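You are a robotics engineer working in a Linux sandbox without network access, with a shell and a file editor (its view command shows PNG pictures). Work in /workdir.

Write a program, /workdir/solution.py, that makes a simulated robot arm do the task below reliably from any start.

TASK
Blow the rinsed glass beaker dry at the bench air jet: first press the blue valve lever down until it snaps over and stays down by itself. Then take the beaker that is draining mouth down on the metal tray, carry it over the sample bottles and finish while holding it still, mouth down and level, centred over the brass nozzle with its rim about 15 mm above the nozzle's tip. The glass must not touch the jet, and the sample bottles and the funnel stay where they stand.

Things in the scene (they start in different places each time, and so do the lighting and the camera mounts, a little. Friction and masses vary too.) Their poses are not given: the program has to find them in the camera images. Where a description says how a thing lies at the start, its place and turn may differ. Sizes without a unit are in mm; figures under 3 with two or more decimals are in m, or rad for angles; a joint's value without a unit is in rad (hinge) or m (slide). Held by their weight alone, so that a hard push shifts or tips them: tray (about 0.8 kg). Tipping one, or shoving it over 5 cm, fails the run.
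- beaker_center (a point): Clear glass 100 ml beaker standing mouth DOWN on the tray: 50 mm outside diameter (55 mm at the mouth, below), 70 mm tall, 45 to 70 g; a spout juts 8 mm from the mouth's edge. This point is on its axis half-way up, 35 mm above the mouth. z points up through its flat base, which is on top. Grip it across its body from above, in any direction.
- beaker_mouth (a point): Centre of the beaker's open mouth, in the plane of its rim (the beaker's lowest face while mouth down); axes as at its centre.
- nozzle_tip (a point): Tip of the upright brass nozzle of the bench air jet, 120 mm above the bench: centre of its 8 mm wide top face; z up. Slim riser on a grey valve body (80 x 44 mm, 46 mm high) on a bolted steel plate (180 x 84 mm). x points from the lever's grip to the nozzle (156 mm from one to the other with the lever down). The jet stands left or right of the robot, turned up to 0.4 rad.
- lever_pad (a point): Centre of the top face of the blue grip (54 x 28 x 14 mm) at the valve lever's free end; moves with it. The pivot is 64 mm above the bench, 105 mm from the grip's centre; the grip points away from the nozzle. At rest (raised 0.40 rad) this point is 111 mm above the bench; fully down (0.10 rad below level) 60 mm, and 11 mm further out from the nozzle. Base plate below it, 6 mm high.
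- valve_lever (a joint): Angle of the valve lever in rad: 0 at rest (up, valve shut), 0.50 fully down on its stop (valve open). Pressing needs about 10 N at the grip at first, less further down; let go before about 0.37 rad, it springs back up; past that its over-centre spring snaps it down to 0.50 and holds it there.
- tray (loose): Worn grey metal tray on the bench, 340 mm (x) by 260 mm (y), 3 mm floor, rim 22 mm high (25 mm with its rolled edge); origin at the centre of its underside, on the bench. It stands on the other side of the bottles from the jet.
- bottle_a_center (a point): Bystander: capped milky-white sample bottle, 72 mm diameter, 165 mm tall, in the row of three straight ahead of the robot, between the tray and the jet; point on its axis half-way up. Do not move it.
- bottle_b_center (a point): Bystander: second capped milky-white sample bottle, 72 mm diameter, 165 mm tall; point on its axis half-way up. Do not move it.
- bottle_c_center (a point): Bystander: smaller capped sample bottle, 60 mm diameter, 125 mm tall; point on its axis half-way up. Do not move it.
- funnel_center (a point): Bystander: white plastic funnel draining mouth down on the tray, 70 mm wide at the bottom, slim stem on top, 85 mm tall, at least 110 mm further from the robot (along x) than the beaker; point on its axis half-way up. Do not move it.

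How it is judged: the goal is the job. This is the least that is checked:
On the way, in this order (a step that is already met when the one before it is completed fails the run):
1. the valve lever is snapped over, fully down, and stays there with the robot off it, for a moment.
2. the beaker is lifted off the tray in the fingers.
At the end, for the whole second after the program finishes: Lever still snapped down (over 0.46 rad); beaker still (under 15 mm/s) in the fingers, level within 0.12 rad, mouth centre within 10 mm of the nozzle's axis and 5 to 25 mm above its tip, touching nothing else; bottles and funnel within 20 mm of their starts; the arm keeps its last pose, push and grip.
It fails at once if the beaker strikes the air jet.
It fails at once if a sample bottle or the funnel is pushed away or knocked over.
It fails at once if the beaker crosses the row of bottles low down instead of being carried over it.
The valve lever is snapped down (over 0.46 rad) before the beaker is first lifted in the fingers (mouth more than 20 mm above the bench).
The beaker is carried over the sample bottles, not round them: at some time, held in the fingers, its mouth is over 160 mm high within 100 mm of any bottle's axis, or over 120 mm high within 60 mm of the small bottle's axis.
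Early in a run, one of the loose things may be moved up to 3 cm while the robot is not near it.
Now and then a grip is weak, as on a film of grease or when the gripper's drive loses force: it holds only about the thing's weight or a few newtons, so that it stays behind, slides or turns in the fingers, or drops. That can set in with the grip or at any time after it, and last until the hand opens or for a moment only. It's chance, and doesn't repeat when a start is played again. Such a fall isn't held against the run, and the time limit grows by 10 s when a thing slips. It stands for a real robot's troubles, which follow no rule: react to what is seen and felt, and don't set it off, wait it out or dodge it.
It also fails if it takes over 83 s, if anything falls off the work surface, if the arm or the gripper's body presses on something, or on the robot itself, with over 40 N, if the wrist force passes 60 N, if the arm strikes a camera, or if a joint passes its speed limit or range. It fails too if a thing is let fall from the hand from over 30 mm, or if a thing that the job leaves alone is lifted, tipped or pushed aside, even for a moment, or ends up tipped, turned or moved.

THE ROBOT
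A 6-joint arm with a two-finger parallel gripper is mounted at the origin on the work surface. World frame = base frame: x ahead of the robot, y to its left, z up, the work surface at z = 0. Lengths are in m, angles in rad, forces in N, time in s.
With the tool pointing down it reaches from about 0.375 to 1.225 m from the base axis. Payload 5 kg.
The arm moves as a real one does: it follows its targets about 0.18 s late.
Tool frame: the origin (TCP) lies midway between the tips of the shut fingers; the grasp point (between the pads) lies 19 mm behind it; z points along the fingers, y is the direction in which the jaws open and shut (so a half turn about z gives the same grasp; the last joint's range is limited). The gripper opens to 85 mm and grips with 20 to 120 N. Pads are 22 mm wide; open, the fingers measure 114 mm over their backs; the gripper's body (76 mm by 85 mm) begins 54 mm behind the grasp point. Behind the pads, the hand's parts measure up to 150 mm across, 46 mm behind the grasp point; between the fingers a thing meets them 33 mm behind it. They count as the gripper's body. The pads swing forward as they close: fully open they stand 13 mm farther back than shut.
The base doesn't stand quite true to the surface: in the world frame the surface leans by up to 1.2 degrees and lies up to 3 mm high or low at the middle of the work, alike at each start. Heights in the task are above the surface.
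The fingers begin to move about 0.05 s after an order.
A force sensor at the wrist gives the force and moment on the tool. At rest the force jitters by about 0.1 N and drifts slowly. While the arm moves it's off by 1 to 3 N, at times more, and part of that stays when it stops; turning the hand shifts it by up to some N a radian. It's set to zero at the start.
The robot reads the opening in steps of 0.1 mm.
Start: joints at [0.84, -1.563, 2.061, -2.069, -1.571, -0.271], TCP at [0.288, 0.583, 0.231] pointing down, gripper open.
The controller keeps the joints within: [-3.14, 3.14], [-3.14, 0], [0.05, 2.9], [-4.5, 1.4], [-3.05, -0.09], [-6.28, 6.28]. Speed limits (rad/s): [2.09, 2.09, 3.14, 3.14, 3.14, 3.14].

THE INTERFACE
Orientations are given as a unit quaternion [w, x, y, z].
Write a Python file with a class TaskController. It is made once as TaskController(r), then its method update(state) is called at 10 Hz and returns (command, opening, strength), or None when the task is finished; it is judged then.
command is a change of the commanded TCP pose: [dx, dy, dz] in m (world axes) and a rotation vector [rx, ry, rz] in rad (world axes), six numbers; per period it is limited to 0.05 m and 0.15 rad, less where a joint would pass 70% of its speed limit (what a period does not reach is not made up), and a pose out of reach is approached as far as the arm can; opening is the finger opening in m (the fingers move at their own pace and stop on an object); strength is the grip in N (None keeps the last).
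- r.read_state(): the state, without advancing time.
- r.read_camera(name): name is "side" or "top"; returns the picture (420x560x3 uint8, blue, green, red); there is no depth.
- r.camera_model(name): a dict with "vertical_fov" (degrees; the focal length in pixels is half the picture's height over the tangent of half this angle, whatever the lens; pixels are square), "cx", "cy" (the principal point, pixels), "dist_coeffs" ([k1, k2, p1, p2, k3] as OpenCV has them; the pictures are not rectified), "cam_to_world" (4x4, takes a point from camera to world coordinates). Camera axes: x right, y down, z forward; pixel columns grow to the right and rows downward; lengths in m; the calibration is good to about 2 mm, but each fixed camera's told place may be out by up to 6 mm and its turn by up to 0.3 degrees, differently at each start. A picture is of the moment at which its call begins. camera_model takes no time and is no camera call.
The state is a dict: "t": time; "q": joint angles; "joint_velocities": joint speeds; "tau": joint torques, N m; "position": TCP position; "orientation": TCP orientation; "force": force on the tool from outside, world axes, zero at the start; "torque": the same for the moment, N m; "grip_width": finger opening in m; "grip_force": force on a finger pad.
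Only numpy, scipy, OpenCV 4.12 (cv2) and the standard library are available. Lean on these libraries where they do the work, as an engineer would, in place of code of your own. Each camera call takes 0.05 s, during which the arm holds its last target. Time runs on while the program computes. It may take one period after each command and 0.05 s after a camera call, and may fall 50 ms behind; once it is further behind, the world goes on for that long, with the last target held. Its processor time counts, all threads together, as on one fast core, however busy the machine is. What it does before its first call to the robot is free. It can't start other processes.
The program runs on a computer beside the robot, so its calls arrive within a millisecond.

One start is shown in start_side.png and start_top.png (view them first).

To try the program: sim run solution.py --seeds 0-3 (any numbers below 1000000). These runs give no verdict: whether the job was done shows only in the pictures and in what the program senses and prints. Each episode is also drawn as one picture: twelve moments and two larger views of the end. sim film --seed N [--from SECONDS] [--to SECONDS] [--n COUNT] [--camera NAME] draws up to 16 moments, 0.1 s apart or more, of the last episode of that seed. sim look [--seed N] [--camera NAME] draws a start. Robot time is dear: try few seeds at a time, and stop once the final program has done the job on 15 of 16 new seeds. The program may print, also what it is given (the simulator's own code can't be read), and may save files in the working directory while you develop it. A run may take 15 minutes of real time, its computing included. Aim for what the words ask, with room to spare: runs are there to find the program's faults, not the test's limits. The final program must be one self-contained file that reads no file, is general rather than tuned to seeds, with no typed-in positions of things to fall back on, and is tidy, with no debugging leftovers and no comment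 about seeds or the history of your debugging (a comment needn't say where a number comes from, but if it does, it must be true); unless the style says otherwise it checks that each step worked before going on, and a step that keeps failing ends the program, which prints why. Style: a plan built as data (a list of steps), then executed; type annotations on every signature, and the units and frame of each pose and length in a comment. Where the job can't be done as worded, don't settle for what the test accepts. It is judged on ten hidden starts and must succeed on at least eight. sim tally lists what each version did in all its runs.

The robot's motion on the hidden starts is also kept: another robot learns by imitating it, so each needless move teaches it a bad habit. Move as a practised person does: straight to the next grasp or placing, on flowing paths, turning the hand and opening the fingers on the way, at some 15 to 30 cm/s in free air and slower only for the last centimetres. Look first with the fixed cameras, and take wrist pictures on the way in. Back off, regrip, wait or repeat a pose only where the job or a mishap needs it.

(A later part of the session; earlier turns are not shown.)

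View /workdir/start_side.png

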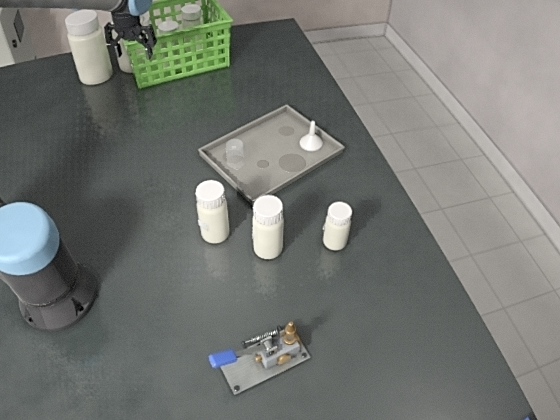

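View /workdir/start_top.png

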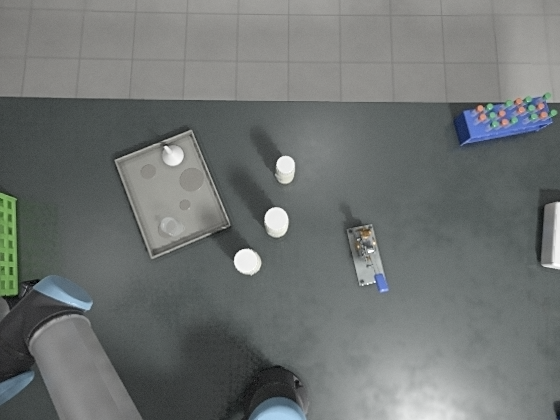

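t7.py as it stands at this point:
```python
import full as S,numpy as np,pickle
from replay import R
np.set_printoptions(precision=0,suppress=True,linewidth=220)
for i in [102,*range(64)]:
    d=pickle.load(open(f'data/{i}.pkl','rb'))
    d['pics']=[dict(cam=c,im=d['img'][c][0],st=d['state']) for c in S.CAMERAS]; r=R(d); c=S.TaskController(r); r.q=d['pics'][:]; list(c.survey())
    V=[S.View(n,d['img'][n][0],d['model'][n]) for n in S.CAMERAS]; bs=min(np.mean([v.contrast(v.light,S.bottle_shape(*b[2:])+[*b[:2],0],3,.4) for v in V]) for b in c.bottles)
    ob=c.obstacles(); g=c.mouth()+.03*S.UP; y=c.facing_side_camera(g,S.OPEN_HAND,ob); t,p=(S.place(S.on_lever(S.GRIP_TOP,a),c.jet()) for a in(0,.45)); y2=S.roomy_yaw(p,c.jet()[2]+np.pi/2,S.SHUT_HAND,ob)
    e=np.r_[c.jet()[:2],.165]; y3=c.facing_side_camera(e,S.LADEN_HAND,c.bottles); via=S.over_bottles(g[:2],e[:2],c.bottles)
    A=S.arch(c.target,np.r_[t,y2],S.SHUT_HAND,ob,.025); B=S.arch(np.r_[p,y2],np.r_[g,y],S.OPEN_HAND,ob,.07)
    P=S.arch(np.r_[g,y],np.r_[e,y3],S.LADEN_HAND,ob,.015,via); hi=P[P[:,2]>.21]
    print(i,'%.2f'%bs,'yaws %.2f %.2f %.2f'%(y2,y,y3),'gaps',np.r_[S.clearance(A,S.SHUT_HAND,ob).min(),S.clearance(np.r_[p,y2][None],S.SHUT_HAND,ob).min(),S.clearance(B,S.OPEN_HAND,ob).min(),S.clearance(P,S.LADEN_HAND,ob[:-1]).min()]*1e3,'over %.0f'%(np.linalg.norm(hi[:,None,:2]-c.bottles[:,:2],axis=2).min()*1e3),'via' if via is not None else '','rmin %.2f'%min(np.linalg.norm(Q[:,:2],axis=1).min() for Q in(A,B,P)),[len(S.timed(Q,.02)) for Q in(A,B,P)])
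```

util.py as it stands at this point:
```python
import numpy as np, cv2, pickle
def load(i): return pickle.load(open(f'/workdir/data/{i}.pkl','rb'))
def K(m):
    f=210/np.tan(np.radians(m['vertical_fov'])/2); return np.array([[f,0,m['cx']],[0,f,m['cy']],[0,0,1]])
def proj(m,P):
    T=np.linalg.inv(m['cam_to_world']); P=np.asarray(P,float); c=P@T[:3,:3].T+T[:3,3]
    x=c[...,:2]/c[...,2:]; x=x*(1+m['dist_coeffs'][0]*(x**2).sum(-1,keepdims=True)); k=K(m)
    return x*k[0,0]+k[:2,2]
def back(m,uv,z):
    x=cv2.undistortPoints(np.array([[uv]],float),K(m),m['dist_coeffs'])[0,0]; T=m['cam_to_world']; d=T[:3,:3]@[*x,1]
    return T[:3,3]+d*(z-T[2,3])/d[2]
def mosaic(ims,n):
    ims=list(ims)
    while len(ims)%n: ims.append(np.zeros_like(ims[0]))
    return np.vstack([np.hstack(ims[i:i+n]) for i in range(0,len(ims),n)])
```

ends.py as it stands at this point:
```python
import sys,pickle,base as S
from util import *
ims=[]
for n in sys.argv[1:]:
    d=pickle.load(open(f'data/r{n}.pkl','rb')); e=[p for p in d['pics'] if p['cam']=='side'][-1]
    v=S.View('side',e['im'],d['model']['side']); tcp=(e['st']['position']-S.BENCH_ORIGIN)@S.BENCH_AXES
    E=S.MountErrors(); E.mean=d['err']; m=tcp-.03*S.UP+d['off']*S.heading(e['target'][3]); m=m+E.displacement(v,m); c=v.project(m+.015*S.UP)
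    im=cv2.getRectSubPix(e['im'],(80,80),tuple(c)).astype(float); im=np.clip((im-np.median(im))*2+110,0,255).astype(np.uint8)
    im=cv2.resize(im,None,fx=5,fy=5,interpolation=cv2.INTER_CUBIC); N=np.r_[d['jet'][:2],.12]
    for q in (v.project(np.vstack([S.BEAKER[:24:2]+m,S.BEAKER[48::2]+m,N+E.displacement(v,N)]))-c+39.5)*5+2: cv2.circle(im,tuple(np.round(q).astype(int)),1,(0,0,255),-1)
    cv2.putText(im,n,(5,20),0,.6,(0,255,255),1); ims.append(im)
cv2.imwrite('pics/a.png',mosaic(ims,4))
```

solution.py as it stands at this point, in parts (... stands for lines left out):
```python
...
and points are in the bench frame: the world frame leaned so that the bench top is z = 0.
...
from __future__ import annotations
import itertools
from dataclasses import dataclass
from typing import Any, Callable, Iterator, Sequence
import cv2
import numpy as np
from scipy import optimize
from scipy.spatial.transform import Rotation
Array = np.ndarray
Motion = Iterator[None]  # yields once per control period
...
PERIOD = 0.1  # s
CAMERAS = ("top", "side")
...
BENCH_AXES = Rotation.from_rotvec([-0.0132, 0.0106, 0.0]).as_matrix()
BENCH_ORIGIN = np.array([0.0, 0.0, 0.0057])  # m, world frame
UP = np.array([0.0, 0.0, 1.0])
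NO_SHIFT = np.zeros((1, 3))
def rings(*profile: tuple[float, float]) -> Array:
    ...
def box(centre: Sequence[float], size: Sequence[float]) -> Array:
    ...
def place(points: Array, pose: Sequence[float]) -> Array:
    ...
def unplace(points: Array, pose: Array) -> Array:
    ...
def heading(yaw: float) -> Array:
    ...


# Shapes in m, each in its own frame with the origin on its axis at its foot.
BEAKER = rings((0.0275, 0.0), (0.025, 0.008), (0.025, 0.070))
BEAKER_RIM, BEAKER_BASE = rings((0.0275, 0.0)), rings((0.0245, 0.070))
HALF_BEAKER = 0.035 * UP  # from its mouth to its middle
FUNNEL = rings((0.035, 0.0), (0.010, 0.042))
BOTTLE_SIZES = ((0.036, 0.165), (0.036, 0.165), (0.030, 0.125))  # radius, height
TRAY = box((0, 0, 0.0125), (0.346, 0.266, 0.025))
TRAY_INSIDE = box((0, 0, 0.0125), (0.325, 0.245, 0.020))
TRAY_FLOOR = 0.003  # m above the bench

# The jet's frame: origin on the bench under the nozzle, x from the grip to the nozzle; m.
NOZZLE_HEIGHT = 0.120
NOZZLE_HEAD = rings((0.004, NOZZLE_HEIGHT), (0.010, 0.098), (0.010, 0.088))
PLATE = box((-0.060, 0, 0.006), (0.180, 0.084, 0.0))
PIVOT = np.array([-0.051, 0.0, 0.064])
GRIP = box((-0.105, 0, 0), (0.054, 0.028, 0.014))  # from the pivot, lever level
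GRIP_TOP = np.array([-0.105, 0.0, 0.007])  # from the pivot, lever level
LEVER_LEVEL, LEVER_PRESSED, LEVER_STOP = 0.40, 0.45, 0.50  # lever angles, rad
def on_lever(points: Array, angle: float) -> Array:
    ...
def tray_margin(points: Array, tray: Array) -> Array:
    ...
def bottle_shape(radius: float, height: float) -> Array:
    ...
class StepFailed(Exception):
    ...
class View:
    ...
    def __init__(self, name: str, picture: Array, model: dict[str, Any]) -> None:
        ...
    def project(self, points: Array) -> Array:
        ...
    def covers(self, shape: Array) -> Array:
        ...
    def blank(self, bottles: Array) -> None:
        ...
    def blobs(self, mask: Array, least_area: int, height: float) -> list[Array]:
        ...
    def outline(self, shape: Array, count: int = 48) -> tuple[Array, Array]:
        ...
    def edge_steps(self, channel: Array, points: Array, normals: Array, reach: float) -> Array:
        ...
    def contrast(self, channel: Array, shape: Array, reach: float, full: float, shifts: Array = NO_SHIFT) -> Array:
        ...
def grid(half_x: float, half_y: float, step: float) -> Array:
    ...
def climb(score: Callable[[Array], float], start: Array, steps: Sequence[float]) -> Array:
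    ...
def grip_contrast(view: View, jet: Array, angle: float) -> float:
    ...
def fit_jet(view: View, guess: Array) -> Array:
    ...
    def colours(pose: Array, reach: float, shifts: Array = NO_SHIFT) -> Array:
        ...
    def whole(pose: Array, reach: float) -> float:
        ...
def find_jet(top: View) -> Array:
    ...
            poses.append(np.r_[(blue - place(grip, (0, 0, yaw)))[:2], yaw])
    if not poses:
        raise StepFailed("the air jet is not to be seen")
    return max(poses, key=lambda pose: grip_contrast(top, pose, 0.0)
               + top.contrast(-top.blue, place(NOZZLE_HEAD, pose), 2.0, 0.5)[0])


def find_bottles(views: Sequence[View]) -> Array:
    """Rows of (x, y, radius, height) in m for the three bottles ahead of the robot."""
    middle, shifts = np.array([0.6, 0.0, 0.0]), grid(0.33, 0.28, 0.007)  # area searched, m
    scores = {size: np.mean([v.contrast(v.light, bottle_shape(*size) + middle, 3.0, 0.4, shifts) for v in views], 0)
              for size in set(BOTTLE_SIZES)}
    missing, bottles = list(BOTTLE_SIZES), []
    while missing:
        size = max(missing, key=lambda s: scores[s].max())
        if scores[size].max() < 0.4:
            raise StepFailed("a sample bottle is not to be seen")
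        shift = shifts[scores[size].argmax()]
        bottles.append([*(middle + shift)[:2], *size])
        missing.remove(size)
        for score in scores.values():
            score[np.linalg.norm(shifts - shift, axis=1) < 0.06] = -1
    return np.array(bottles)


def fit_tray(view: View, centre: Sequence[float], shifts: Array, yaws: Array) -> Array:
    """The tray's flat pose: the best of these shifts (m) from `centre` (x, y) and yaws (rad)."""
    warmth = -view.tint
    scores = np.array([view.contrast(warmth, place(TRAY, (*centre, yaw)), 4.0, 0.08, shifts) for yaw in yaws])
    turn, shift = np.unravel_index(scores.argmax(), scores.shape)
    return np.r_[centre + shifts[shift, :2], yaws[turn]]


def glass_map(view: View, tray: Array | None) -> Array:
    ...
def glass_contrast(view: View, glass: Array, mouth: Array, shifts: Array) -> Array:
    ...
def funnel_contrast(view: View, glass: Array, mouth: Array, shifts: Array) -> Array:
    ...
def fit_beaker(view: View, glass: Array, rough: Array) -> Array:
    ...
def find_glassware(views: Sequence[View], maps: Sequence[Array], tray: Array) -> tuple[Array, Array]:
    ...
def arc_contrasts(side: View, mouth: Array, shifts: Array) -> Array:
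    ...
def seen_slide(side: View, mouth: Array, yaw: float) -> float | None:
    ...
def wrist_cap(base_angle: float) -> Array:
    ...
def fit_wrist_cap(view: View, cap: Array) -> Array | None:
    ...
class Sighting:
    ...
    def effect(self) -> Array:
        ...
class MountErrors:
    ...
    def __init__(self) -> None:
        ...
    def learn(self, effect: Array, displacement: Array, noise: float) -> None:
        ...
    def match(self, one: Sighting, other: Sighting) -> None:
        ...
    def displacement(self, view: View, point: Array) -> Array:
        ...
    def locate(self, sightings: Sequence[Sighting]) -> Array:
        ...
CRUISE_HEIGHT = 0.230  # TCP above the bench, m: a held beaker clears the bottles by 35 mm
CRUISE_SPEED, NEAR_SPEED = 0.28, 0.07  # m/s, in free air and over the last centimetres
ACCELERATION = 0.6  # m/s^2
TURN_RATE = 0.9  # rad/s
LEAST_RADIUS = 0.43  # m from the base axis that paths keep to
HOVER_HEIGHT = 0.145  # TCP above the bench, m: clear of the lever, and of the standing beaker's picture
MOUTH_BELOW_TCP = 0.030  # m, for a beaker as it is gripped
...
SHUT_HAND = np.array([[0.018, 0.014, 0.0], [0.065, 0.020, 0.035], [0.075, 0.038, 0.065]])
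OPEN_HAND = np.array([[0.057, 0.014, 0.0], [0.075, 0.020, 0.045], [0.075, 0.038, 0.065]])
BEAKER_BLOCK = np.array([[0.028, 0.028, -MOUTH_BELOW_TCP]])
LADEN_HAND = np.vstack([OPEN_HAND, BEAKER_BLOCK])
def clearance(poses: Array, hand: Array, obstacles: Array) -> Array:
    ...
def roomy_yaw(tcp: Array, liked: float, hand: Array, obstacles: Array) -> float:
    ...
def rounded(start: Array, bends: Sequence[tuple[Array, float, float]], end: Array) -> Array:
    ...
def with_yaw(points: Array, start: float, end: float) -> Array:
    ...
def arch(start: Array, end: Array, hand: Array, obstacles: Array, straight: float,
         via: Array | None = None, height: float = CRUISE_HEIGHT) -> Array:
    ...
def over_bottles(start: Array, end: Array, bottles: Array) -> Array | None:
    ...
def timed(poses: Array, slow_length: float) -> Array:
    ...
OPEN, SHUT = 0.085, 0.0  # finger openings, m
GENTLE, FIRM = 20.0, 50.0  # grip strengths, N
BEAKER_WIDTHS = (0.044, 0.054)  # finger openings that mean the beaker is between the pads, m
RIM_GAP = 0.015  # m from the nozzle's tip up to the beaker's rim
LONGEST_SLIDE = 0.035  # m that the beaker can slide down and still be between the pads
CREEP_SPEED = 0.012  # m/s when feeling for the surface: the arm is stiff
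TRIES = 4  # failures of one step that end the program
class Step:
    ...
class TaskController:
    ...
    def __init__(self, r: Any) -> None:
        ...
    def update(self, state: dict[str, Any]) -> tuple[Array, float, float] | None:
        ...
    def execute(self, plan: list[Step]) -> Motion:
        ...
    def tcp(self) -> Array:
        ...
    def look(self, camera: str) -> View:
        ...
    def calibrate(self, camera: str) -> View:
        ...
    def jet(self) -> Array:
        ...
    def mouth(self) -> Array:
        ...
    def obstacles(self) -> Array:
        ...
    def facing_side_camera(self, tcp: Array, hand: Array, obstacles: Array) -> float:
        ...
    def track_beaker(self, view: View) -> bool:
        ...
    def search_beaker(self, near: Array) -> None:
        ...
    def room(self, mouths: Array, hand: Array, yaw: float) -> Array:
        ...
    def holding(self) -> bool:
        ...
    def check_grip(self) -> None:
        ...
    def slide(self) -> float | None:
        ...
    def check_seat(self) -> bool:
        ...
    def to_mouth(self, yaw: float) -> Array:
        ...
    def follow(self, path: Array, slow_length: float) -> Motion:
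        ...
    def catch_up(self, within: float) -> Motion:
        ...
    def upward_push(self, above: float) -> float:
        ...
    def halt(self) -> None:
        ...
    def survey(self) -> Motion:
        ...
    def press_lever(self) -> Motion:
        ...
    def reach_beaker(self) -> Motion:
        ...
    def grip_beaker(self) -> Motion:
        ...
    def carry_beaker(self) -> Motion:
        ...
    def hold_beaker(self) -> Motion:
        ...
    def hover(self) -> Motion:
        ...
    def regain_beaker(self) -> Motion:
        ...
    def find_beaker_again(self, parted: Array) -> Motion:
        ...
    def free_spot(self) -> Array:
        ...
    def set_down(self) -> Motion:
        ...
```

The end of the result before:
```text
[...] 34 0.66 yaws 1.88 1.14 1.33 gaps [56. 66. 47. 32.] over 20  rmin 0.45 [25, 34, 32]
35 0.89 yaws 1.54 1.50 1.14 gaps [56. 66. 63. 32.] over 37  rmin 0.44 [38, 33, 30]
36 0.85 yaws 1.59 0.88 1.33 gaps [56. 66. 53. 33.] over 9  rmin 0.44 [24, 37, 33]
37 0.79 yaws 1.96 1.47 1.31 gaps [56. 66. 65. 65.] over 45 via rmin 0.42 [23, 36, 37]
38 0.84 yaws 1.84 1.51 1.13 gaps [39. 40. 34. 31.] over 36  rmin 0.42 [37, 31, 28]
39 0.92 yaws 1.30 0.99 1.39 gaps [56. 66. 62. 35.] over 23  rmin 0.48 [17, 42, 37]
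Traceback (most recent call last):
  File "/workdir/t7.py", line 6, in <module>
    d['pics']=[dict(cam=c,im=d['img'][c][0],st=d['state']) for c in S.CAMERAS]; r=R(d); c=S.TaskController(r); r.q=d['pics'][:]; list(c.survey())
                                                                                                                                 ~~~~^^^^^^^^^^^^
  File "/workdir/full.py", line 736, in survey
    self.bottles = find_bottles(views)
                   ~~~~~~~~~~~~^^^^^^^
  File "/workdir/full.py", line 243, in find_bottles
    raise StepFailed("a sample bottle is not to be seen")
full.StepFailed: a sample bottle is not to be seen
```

```bash
cd /workdir; cat > t10.py <<'E'
import full as S,numpy as np,pickle
np.set_printoptions(precision=3,suppress=True,linewidth=220)
d=pickle.load(open('data/40.pkl','rb')); V=[S.View(n,d['img'][n][0],d['model'][n]) for n in S.CAMERAS]
m=np.array([.6,0,0]); sh=S.grid(.33,.28,.007)
for size in set(S.BOTTLE_SIZES):
    P=np.array([v.contrast(v.light,S.bottle_shape(*size)+m,3.,.4,sh) for v in V]); s=P.mean(0)
    for k in range(5):
        j=s.argmax(); print(size,m+sh[j],P[:,j]); s[np.linalg.norm(sh-sh[j],axis=1)<.06]=-1
E
python3 t10.py
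```

```text
(0.036, 0.165) [ 0.425 -0.021  0.   ] [0.844 0.671]
(0.036, 0.165) [0.53  0.007 0.   ] [0.695 0.728]
(0.036, 0.165) [ 0.649 -0.021  0.   ] [0.5   0.225]
(0.036, 0.165) [0.607 0.126 0.   ] [0.525 0.152]
(0.036, 0.165) [0.551 0.098 0.   ] [0.297 0.258]
(0.03, 0.125) [0.53 0.   0.  ] [0.909 0.64 ]
(0.03, 0.125) [ 0.663 -0.014  0.   ] [0.608 0.925]
(0.03, 0.125) [ 0.418 -0.021  0.   ] [0.72  0.641]
(0.03, 0.125) [0.593 0.119 0.   ] [0.583 0.111]
(0.03, 0.125) [0.698 0.056 0.   ] [0.183 0.452]
```

```bash
cd /workdir; python3 - <<'E'
s=open('solution.py').read()
a=s.index('def find_bottles'); b=s.index('def fit_tray')
s=s[:a]+'''def find_bottles(views: Sequence[View]) -> Array:
    """Rows of (x, y, radius, height) in m for the two big bottles and the small one."""
    middle, shifts = np.array([0.6, 0.0, 0.0]), grid(0.33, 0.28, 0.007)  # area searched, m
    scores = np.array([[view.contrast(view.light, bottle_shape(*size) + middle, 3.0, 0.4, shifts) for view in views]
                       for size in (BIG_BOTTLE, SMALL_BOTTLE)])
    either, fits, places = scores.mean(1).max(0), [], []
    for _ in range(3):
        if either.max() < 0.5:
            raise StepFailed("a sample bottle is not to be seen")
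        distance = np.linalg.norm(shifts - shifts[either.argmax()], axis=1)
        either[distance < 0.06] = -1
        # The cameras disagree by some millimetres, so each takes its own best place nearby.
        near = scores[..., distance < 0.022]
        fits.append(near.max(2).mean(1))
        places.append(middle + shifts[distance < 0.022][near.argmax(2)].mean(1))
    small = np.diff(fits).argmax()
    return np.array([[*places[k][1, :2], *SMALL_BOTTLE] if k == small else [*places[k][0, :2], *BIG_BOTTLE]
                     for k in range(3)])


'''+s[b:]
s=s.replace("BOTTLE_SIZES = ((0.036, 0.165), (0.036, 0.165), (0.030, 0.125))  # radius, height","BIG_BOTTLE, SMALL_BOTTLE = (0.036, 0.165), (0.030, 0.125)  # radius, height")
open('solution.py','w').write(s)
open('full.py','w').write(s.replace("    small = np.diff","    print(np.sort(np.diff(fits).ravel()*100),np.min(np.max(fits,1)).round(2),'4th %.2f'%either.max(),end=' ')\n    small = np.diff"))
E
python3 t7.py
```

```text
[-22. -18.  43.] 0.85 4th 0.42 102 0.82 yaws 1.89 1.48 0.64 gaps [56. 66. 44. 34.] over 40 via rmin 0.44 [40, 29, 28]
[-23. -17.  39.] 0.9 4th 0.47 0 0.86 yaws 1.66 1.44 1.03 gaps [47. 66. 42. 31.] over 10  rmin 0.46 [37, 27, 27]
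[-24. -19.  23.] 0.78 4th 0.46 1 0.72 yaws 1.83 1.11 1.43 gaps [56. 66. 65. 35.] over 33  rmin 0.43 [21, 38, 33]
[-23. -22.  43.] 0.79 4th 0.34 2 0.79 yaws 1.32 1.32 1.04 gaps [56. 66. 53. 31.] over 18  rmin 0.44 [39, 33, 31]
[-29. -25.  49.] 0.94 4th 0.39 3 0.94 yaws 1.55 1.49 0.91 gaps [56. 66. 54. 34.] over 43  rmin 0.44 [40, 33, 32]
[-21. -19.  45.] 0.92 4th 0.38 4 0.92 yaws 1.80 1.08 1.30 gaps [56. 66. 51. 32.] over 2  rmin 0.49 [25, 33, 31]
[-30. -28.  36.] 0.92 4th 0.34 5 0.91 yaws 1.49 0.70 1.23 gaps [56. 66. 35. 31.] over 40  rmin 0.52 [23, 37, 34]
[-25. -21.  40.] 0.94 4th 0.34 6 0.88 yaws 1.72 1.46 1.22 gaps [44. 49. 47. 55.] over 46  rmin 0.42 [37, 35, 28]
[-18. -16.  55.] 0.85 4th 0.39 7 0.83 yaws 1.18 1.98 1.18 gaps [55. 66. 35. 31.] over 23  rmin 0.41 [37, 31, 28]
[-17. -10.  36.] 0.86 4th 0.30 8 0.82 yaws 1.52 1.45 1.09 gaps [56. 66. 49. 34.] over 3  rmin 0.44 [38, 32, 31]
[-28. -22.  43.] 0.86 4th 0.40 9 0.61 yaws 1.86 1.35 1.27 gaps [50. 59. 37. 30.] over 4  rmin 0.42 [37, 34, 29]
[-23. -21.  49.] 0.85 4th 0.30 10 0.80 yaws 1.72 1.63 1.36 gaps [56. 66. 35. 33.] over 10  rmin 0.44 [23, 34, 31]
[-26. -22.  30.] 0.85 4th 0.23 11 0.83 yaws 1.23 0.80 1.43 gaps [56. 66. 38. 35.] over 40  rmin 0.43 [17, 45, 39]
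[-25. -22.  45.] 0.79 4th 0.45 12 0.80 yaws 1.70 1.82 0.95 gaps [56. 66. 35. 23.] over 5  rmin 0.44 [41, 35, 32]
[-29. -25.  29.] 0.94 4th 0.39 13 0.90 yaws 1.66 1.04 1.30 gaps [56. 66. 54. 33.] over 25  rmin 0.44 [25, 36, 34]
[-26. -22.  34.] 0.92 4th 0.37 14 0.92 yaws 1.79 1.36 1.06 gaps [56. 66. 43. 35.] over 38  rmin 0.43 [43, 39, 34]
[-30. -23.  45.] 0.82 4th 0.41 15 0.81 yaws 1.75 1.52 1.10 gaps [56. 66. 64. 33.] over 15  rmin 0.43 [43, 37, 33]
[-23. -21.  45.] 0.86 4th 0.44 16 0.83 yaws 1.79 1.29 1.34 gaps [37. 36. 29. 36.] over 38 via rmin 0.44 [27, 25, 25]
[-22. -18.  28.] 0.92 4th 0.28 17 0.93 yaws 1.51 1.35 0.96 gaps [56. 66. 37. 35.] over 5  rmin 0.44 [42, 39, 36]
[-25. -20.  35.] 0.91 4th 0.49 18 0.89 yaws 1.68 1.27 0.88 gaps [56. 66. 56. 34.] over 46  rmin 0.44 [43, 36, 32]
[-26. -21.  45.] 0.95 4th 0.34 19 0.95 yaws 1.80 1.35 1.15 gaps [56. 66. 55. 30.] over 7  rmin 0.44 [38, 32, 28]
[-23. -22.  31.] 0.93 4th 0.37 20 0.92 yaws 1.26 1.41 1.18 gaps [56. 66. 66. 35.] over 40 via rmin 0.41 [38, 33, 31]
[-24. -15.  45.] 0.89 4th 0.42 21 0.84 yaws 1.51 1.25 1.21 gaps [56. 66. 43. 34.] over 49  rmin 0.41 [39, 36, 31]
[-19. -17.  44.] 0.95 4th 0.46 22 0.91 yaws 1.85 1.35 1.14 gaps [56. 66. 61. 35.] over 38  rmin 0.43 [44, 43, 37]
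[-24. -18.  27.] 0.93 4th 0.45 23 0.91 yaws 1.33 1.34 1.19 gaps [56. 66. 60. 30.] over 12  rmin 0.41 [40, 35, 31]
[-24. -17.  51.] 0.94 4th 0.44 24 0.87 yaws 1.87 1.44 1.27 gaps [56. 66. 41. 33.] over 38  rmin 0.44 [24, 29, 31]
[-31. -24.  21.] 0.88 4th 0.34 25 0.83 yaws 1.97 1.41 1.17 gaps [56. 66. 51. 33.] over 16  rmin 0.43 [42, 32, 27]
[-26. -22.  24.] 0.95 4th 0.46 26 0.94 yaws 1.68 1.17 1.37 gaps [56. 66. 61. 33.] over 9  rmin 0.43 [21, 35, 31]
[-24. -21.  50.] 0.96 4th 0.31 27 0.88 yaws 1.18 1.45 1.18 gaps [56. 66. 62. 33.] over 6  rmin 0.41 [39, 36, 33]
[-25. -12.  43.] 0.79 4th 0.46 28 0.80 yaws 1.88 1.40 0.86 gaps [56. 66. 52. 35.] over 46 via rmin 0.44 [45, 37, 34]
[-27. -13.  50.] 0.86 4th 0.45 29 0.82 yaws 1.57 1.23 1.42 gaps [36. 37. 31. 31.] over 38 via rmin 0.43 [25, 31, 30]
[-27. -20.  25.] 0.84 4th 0.37 30 0.84 yaws 1.43 1.46 1.14 gaps [56. 66. 39. 34.] over 49  rmin 0.43 [42, 34, 32]
[-30. -24.  39.] 0.9 4th 0.39 31 0.67 yaws 1.21 1.38 1.23 gaps [56. 66. 54. 31.] over 16  rmin 0.45 [25, 33, 30]
[-23. -19.  28.] 0.84 4th 0.37 32 0.83 yaws 1.95 1.31 1.06 gaps [51. 66. 49. 35.] over 42 via rmin 0.44 [39, 34, 29]
[-24. -21.  49.] 0.92 4th 0.31 33 0.92 yaws 1.78 1.37 0.96 gaps [56. 66. 56. 31.] over 15  rmin 0.43 [41, 33, 30]
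[-13. -10.  46.] 0.71 4th 0.32 34 0.68 yaws 1.88 1.14 1.33 gaps [56. 66. 47. 32.] over 19  rmin 0.45 [25, 34, 32]
[-28. -24.  30.] 0.91 4th 0.32 35 0.86 yaws 1.54 1.50 1.14 gaps [56. 66. 63. 33.] over 40  rmin 0.44 [38, 33, 30]
[-26. -23.  28.] 0.9 4th 0.34 36 0.85 yaws 1.59 0.88 1.33 gaps [56. 66. 53. 33.] over 9  rmin 0.44 [24, 37, 33]
[-22. -12.  21.] 0.82 4th 0.32 37 0.78 yaws 1.96 1.47 1.31 gaps [56. 66. 66. 65.] over 45 via rmin 0.42 [23, 36, 37]
[-27. -27.  19.] 0.87 4th 0.47 38 0.84 yaws 1.84 1.51 1.30 gaps [38. 40. 36. 34.] over 29  rmin 0.42 [37, 31, 29]
[-25. -21.  27.] 0.92 4th 0.38 39 0.92 yaws 1.30 0.99 1.39 gaps [56. 66. 62. 35.] over 23  rmin 0.48 [17, 42, 37]
[-14.  -7.  49.] 0.86 4th 0.35 40 0.70 yaws 1.55 2.17 1.16 gaps [56. 66. 37. 32.] over 17  rmin 0.43 [42, 33, 31]
[-26. -23.  43.] 0.91 4th 0.36 41 0.91 yaws 1.58 1.23 1.30 gaps [56. 66. 44. 30.] over 43  rmin 0.46 [23, 31, 28]
[-29. -28.  27.] 0.93 4th 0.40 42 0.85 yaws 1.78 1.18 1.36 gaps [56. 66. 58. 35.] over 37  rmin 0.44 [22, 36, 32]
[-26. -22.  26.] 0.94 4th 0.36 43 0.93 yaws 1.78 1.43 1.05 gaps [56. 66. 64. 33.] over 39  rmin 0.44 [41, 36, 33]
[-23. -11.  44.] 0.82 4th 0.27 44 0.77 yaws 1.30 1.50 1.06 gaps [55. 66. 41. 34.] over 16  rmin 0.43 [38, 37, 37]
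[-25. -13.  35.] 0.89 4th 0.41 45 0.59 yaws 1.81 1.42 1.23 gaps [56. 66. 58. 35.] over 11  rmin 0.42 [41, 43, 37]
[-28. -25.  48.] 0.95 4th 0.46 46 0.94 yaws 1.67 1.40 1.35 gaps [47. 47. 36. 33.] over 4  rmin 0.44 [25, 30, 26]
[-28. -20.  43.] 0.95 4th 0.39 47 0.92 yaws 1.34 1.12 1.26 gaps [56. 66. 54. 46.] over 2  rmin 0.56 [23, 32, 27]
[-35. -20.  51.] 0.96 4th 0.33 48 0.88 yaws 1.64 1.47 1.03 gaps [56. 66. 46. 34.] over 47  rmin 0.42 [40, 36, 34]
[-23. -18.  44.] 0.89 4th 0.34 49 0.88 yaws 1.79 1.53 1.07 gaps [56. 66. 62. 32.] over 48  rmin 0.44 [39, 37, 34]
[-31. -20.  50.] 0.94 4th 0.36 50 0.90 yaws 1.23 1.87 1.39 gaps [56. 66. 38. 28.] over 22  rmin 0.49 [19, 38, 31]
[-21. -14.  47.] 0.92 4th 0.32 51 0.88 yaws 1.81 2.23 1.31 gaps [56. 66. 37. 25.] over 20  rmin 0.50 [22, 36, 35]
[-23. -19.  37.] 0.94 4th 0.41 52 0.90 yaws 1.49 1.50 0.96 gaps [56. 66. 65. 35.] over 47  rmin 0.43 [43, 40, 38]
[-26. -19.  45.] 0.96 4th 0.43 53 0.92 yaws 1.83 1.08 1.31 gaps [56. 66. 61. 35.] over 1  rmin 0.51 [22, 35, 32]
[-25. -18.  30.] 0.95 4th 0.28 54 0.86 yaws 1.71 1.39 1.41 gaps [56. 66. 58. 33.] over 26  rmin 0.41 [22, 39, 35]
[-27. -25.  21.] 0.91 4th 0.40 55 0.89 yaws 1.73 1.42 1.37 gaps [56. 66. 65. 35.] over 42  rmin 0.44 [21, 35, 32]
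[-26. -16.  40.] 0.92 4th 0.53 56 0.91 yaws 1.66 1.32 1.00 gaps [56. 66. 51. 35.] over 38 via rmin 0.43 [40, 31, 28]
[-28. -26.  49.] 0.92 4th 0.42 57 0.91 yaws 1.51 0.67 1.38 gaps [56. 66. 36. 26.] over 39 via rmin 0.45 [18, 36, 33]
[-28. -27.  33.] 0.9 4th 0.30 58 0.86 yaws 1.42 1.36 0.93 gaps [56. 66. 53. 35.] over 20  rmin 0.44 [42, 38, 36]
[-30. -20.  28.] 0.96 4th 0.36 59 0.91 yaws 2.04 1.50 1.08 gaps [48. 25. 25. 32.] over 40  rmin 0.42 [36, 33, 33]
[-28. -24.  46.] 0.94 4th 0.45 60 0.88 yaws 1.95 1.40 1.34 gaps [56. 66. 57. 35.] over 45  rmin 0.42 [22, 37, 37]
[-21. -17.  30.] 0.8 4th 0.52 61 0.77 yaws 1.97 1.21 1.41 gaps [56. 66. 53. 35.] over 11  rmin 0.42 [23, 37, 34]
[-23. -14.  51.] 0.92 4th 0.25 62 0.91 yaws 1.58 1.49 0.85 gaps [56. 66. 57. 35.] over 42  rmin 0.44 [44, 43, 40]
[-22. -20.  25.] 0.96 4th 0.41 63 0.72 yaws 1.46 1.45 1.22 gaps [56. 66. 50. 31.] over 17  rmin 0.40 [37, 31, 29]
```

```bash
cd /workdir; md5sum solution.py; sim run solution.py --seeds 102 | grep -v peaks; sim run solution.py --seeds 200-207
cat > endz.py <<'E'
import sys,glob,cv2,numpy as np,os
from util import mosaic
ims=[]
for s in sys.argv[1:]:
    f=max(glob.glob(f'pics/film_*_{s}.png'),key=os.path.getmtime); im=cv2.imread(f)[675:,600:]; a=im.astype(int)
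    m=(a[...,2]-a[...,0]>55)&(a[...,1]-a[...,0]>25); m[:40]=0; m[:,440:]=0; m[:,:150]=0
    n,l,st,c=cv2.connectedComponentsWithStats(cv2.dilate(m.astype(np.uint8),np.ones((9,9)))); k=[j for j in range(1,n) if st[j,2]<90 and st[j,3]<90]; k=max(k,key=lambda j:st[j,4])
    z=cv2.resize(cv2.getRectSubPix(im,(150,150),(c[k][0]-15,c[k][1]-22)),None,fx=3.2,fy=3.2,interpolation=cv2.INTER_CUBIC); z=cv2.convertScaleAbs(z,alpha=1.35,beta=-15); cv2.putText(z,s,(5,22),0,.8,(0,255,255),2); ims.append(z)
cv2.imwrite('pics/a.png',mosaic(ims,3 if len(ims)==9 else 4))
E
python3 endz.py 102 {200..207}
```

View /workdir/pics/a.png

```text
c7c43c31296692275a19ee9d3bfc7ac0  solution.py
seed 102: ran (13.14 s, 0.29 s of it while the program computed)
  printed:
    Done: the beaker is held over the nozzle, seen in place.
seed 102 drawn, picture: /workdir/pics/film_108_102.png
1 run
seed 200: ran (12.56 s, 0.31 s of it while the program computed)
  peaks (forces smoothed over 0.04 s; joint_speed as a share of its limit): {'wrist_N': 10.86, 'joint_speed': 0.39}
  printed:
    Done: the beaker is held over the nozzle, seen in place.
seed 201: ran (14.15 s, 0.3 s of it while the program computed)
  peaks (forces smoothed over 0.04 s; joint_speed as a share of its limit): {'wrist_N': 11.21, 'joint_speed': 0.32}
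  printed:
    Done: the beaker is held over the nozzle, seen in place.
seed 202: ran (12.85 s, 0.4 s of it while the program computed)
  peaks (forces smoothed over 0.04 s; joint_speed as a share of its limit): {'wrist_N': 12.18, 'joint_speed': 0.35}
  printed:
    7.5 s: could not carry the beaker: the grip is weak (17 N)
    Done: the beaker is held over the nozzle, seen in place.
seed 203: ran (13.12 s, 0.37 s of it while the program computed)
  peaks (forces smoothed over 0.04 s; joint_speed as a share of its limit): {'wrist_N': 11.86, 'joint_speed': 0.3}
  printed:
    Done: the beaker is held over the nozzle, seen in place.
seed 204: ran (15.16 s, 0.41 s of it while the program computed)
  peaks (forces smoothed over 0.04 s; joint_speed as a share of its limit): {'wrist_N': 10.98, 'joint_speed': 0.3}
  printed:
    Done: the beaker is held over the nozzle, seen in place.
seed 205: ran (13.38 s, 0.33 s of it while the program computed)
  peaks (forces smoothed over 0.04 s; joint_speed as a share of its limit): {'wrist_N': 10.92, 'joint_speed': 0.32}
  printed:
    Done: the beaker is held over the nozzle, seen in place.
seed 206: ran (12.16 s, 0.31 s of it while the program computed)
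  peaks (forces smoothed over 0.04 s; joint_speed as a share of its limit): {'wrist_N': 11.65, 'joint_speed': 0.42}
  printed:
    Done: the beaker is held over the nozzle, seen in place.
seed 207: ran (15.19 s, 0.34 s of it while the program computed)
  peaks (forces smoothed over 0.04 s; joint_speed as a share of its limit): {'wrist_N': 10.92, 'joint_speed': 0.33}
  printed:
    Done: the beaker is held over the nozzle, seen in place.
seed 200 drawn, picture: /workdir/pics/film_116_200.png
seed 201 drawn, picture: /workdir/pics/film_116_201.png
seed 202 drawn, picture: /workdir/pics/film_116_202.png
seed 203 drawn, picture: /workdir/pics/film_116_203.png
seed 204 drawn, picture: /workdir/pics/film_116_204.png
seed 205 drawn, picture: /workdir/pics/film_116_205.png
seed 206 drawn, picture: /workdir/pics/film_116_206.png
seed 207 drawn, picture: /workdir/pics/film_116_207.png
8 run
Traceback (most recent call last):
  File "/workdir/endz.py", line 7, in <module>
    n,l,st,c=cv2.connectedComponentsWithStats(cv2.dilate(m.astype(np.uint8),np.ones((9,9)))); k=[j for j in range(1,n) if st[j,2]<90 and st[j,3]<90]; k=max(k,key=lambda j:st[j,4])
                                                                                                                                                        ~~~^^^^^^^^^^^^^^^^^^^^^^^^
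ValueError: max() iterable argument is empty
```

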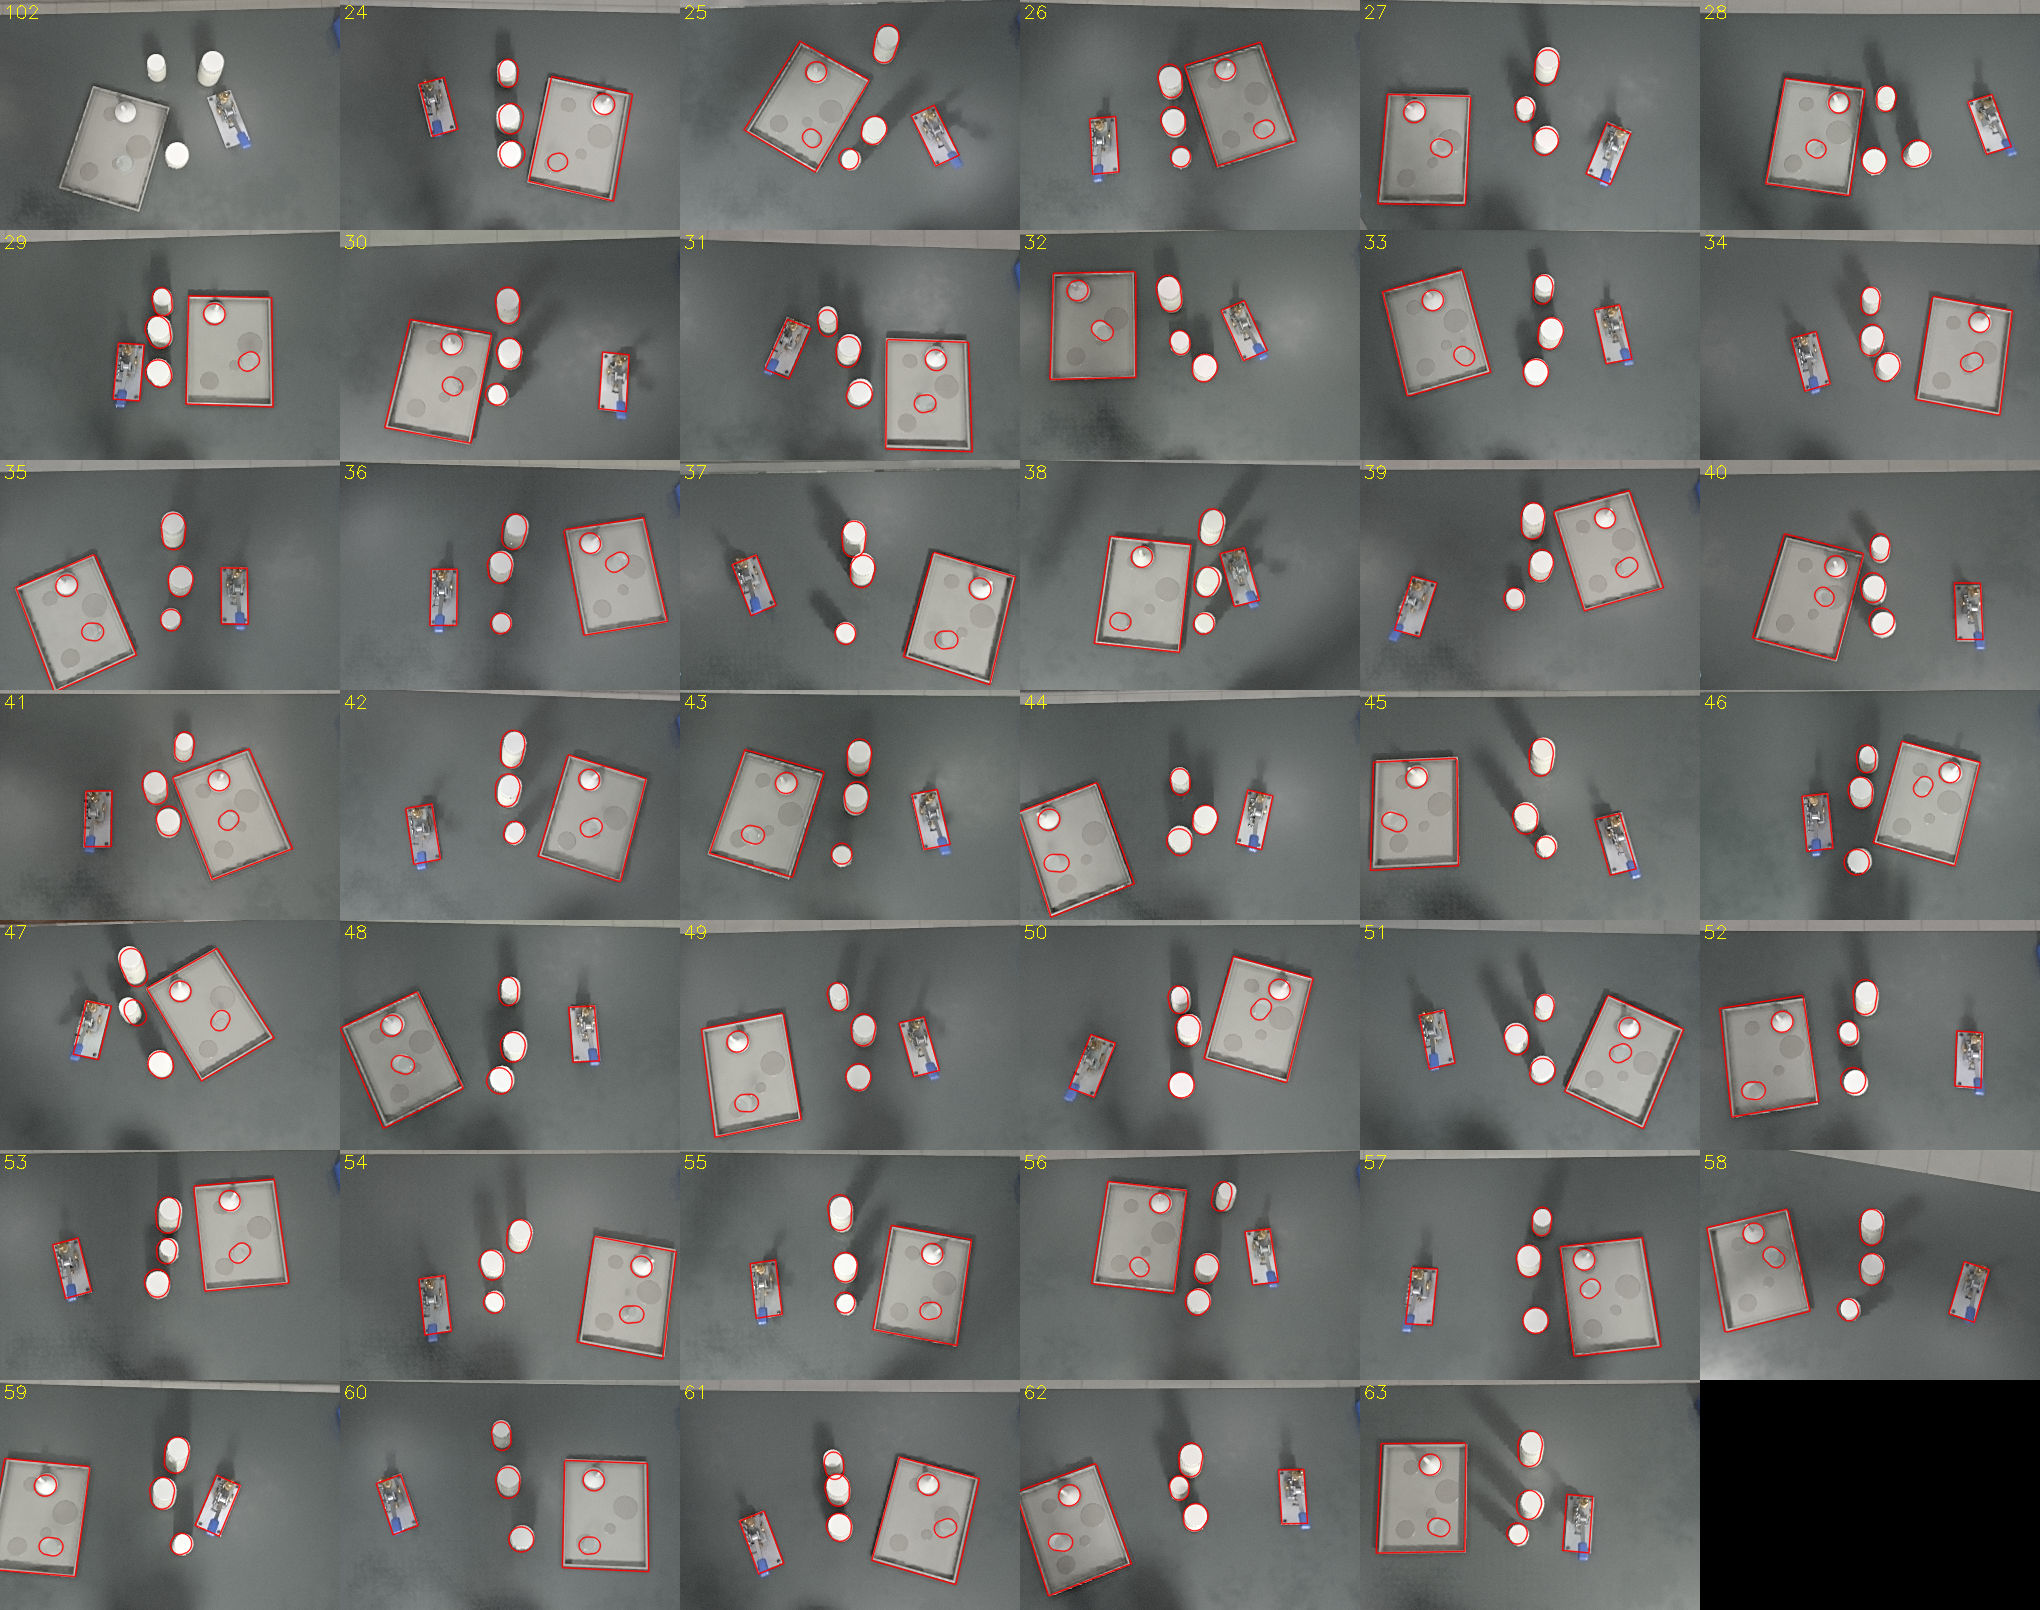

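```bash
cd /workdir; sim run solution.py --seeds 208-215 | grep -v drawn; sed -i 's/>55)/>35)/; s/>25); m/>15); m/' endz.py; python3 endz.py {200..215} && echo ok
```

View /workdir/pics/a.png

```text
seed 208: ran (12.21 s, 0.26 s of it while the program computed)
  peaks (forces smoothed over 0.04 s; joint_speed as a share of its limit): {'wrist_N': 11.27, 'joint_speed': 0.36}
  printed:
    Done: the beaker is held over the nozzle, seen in place.
seed 209: ran (2.54 s, 0.84 s of it while the program computed)
  peaks (forces smoothed over 0.04 s; joint_speed as a share of its limit): {'wrist_N': 0.03, 'joint_speed': 0.0}
  printed:
    0.1 s: could not survey the bench: a sample bottle is not to be seen
    0.4 s: could not survey the bench: a sample bottle is not to be seen
    0.7 s: could not survey the bench: a sample bottle is not to be seen
    1.0 s: could not survey the bench: a sample bottle is not to be seen
    Stopping: could not survey the bench in 4 tries.
seed 210: ran (16.22 s, 0.37 s of it while the program computed)
  peaks (forces smoothed over 0.04 s; joint_speed as a share of its limit): {'wrist_N': 10.48, 'joint_speed': 0.32}
  printed:
    10.3 s: could not carry the beaker: the grip is weak (33 N)
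    Done: the beaker is held over the nozzle, seen in place.
seed 211: ran (12.13 s, 0.28 s of it while the program computed)
  peaks (forces smoothed over 0.04 s; joint_speed as a share of its limit): {'wrist_N': 10.11, 'joint_speed': 0.44}
  printed:
    Done: the beaker is held over the nozzle, seen in place.
seed 212: ran (15.49 s, 0.34 s of it while the program computed)
  peaks (forces smoothed over 0.04 s; joint_speed as a share of its limit): {'wrist_N': 10.81, 'joint_speed': 0.33}
  printed:
    Done: the beaker is held over the nozzle, seen in place.
seed 213: ran (13.96 s, 0.41 s of it while the program computed)
  peaks (forces smoothed over 0.04 s; joint_speed as a share of its limit): {'wrist_N': 10.38, 'joint_speed': 0.34}
  printed:
    Done: the beaker is held over the nozzle, seen in place.
seed 214: ran (12.08 s, 0.33 s of it while the program computed)
  peaks (forces smoothed over 0.04 s; joint_speed as a share of its limit): {'wrist_N': 11.93, 'joint_speed': 0.44}
  printed:
    Done: the beaker is held over the nozzle, seen in place.
seed 215: ran (13.59 s, 0.34 s of it while the program computed)
  peaks (forces smoothed over 0.04 s; joint_speed as a share of its limit): {'wrist_N': 11.87, 'joint_speed': 0.31}
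  printed:
    Done: the beaker is held over the nozzle, seen in place.
8 run
Traceback (most recent call last):
  File "/workdir/endz.py", line 5, in <module>
    f=max(glob.glob(f'pics/film_*_{s}.png'),key=os.path.getmtime); im=cv2.imread(f)[675:,600:]; a=im.astype(int)
ValueError: max() iterable argument is empty
```

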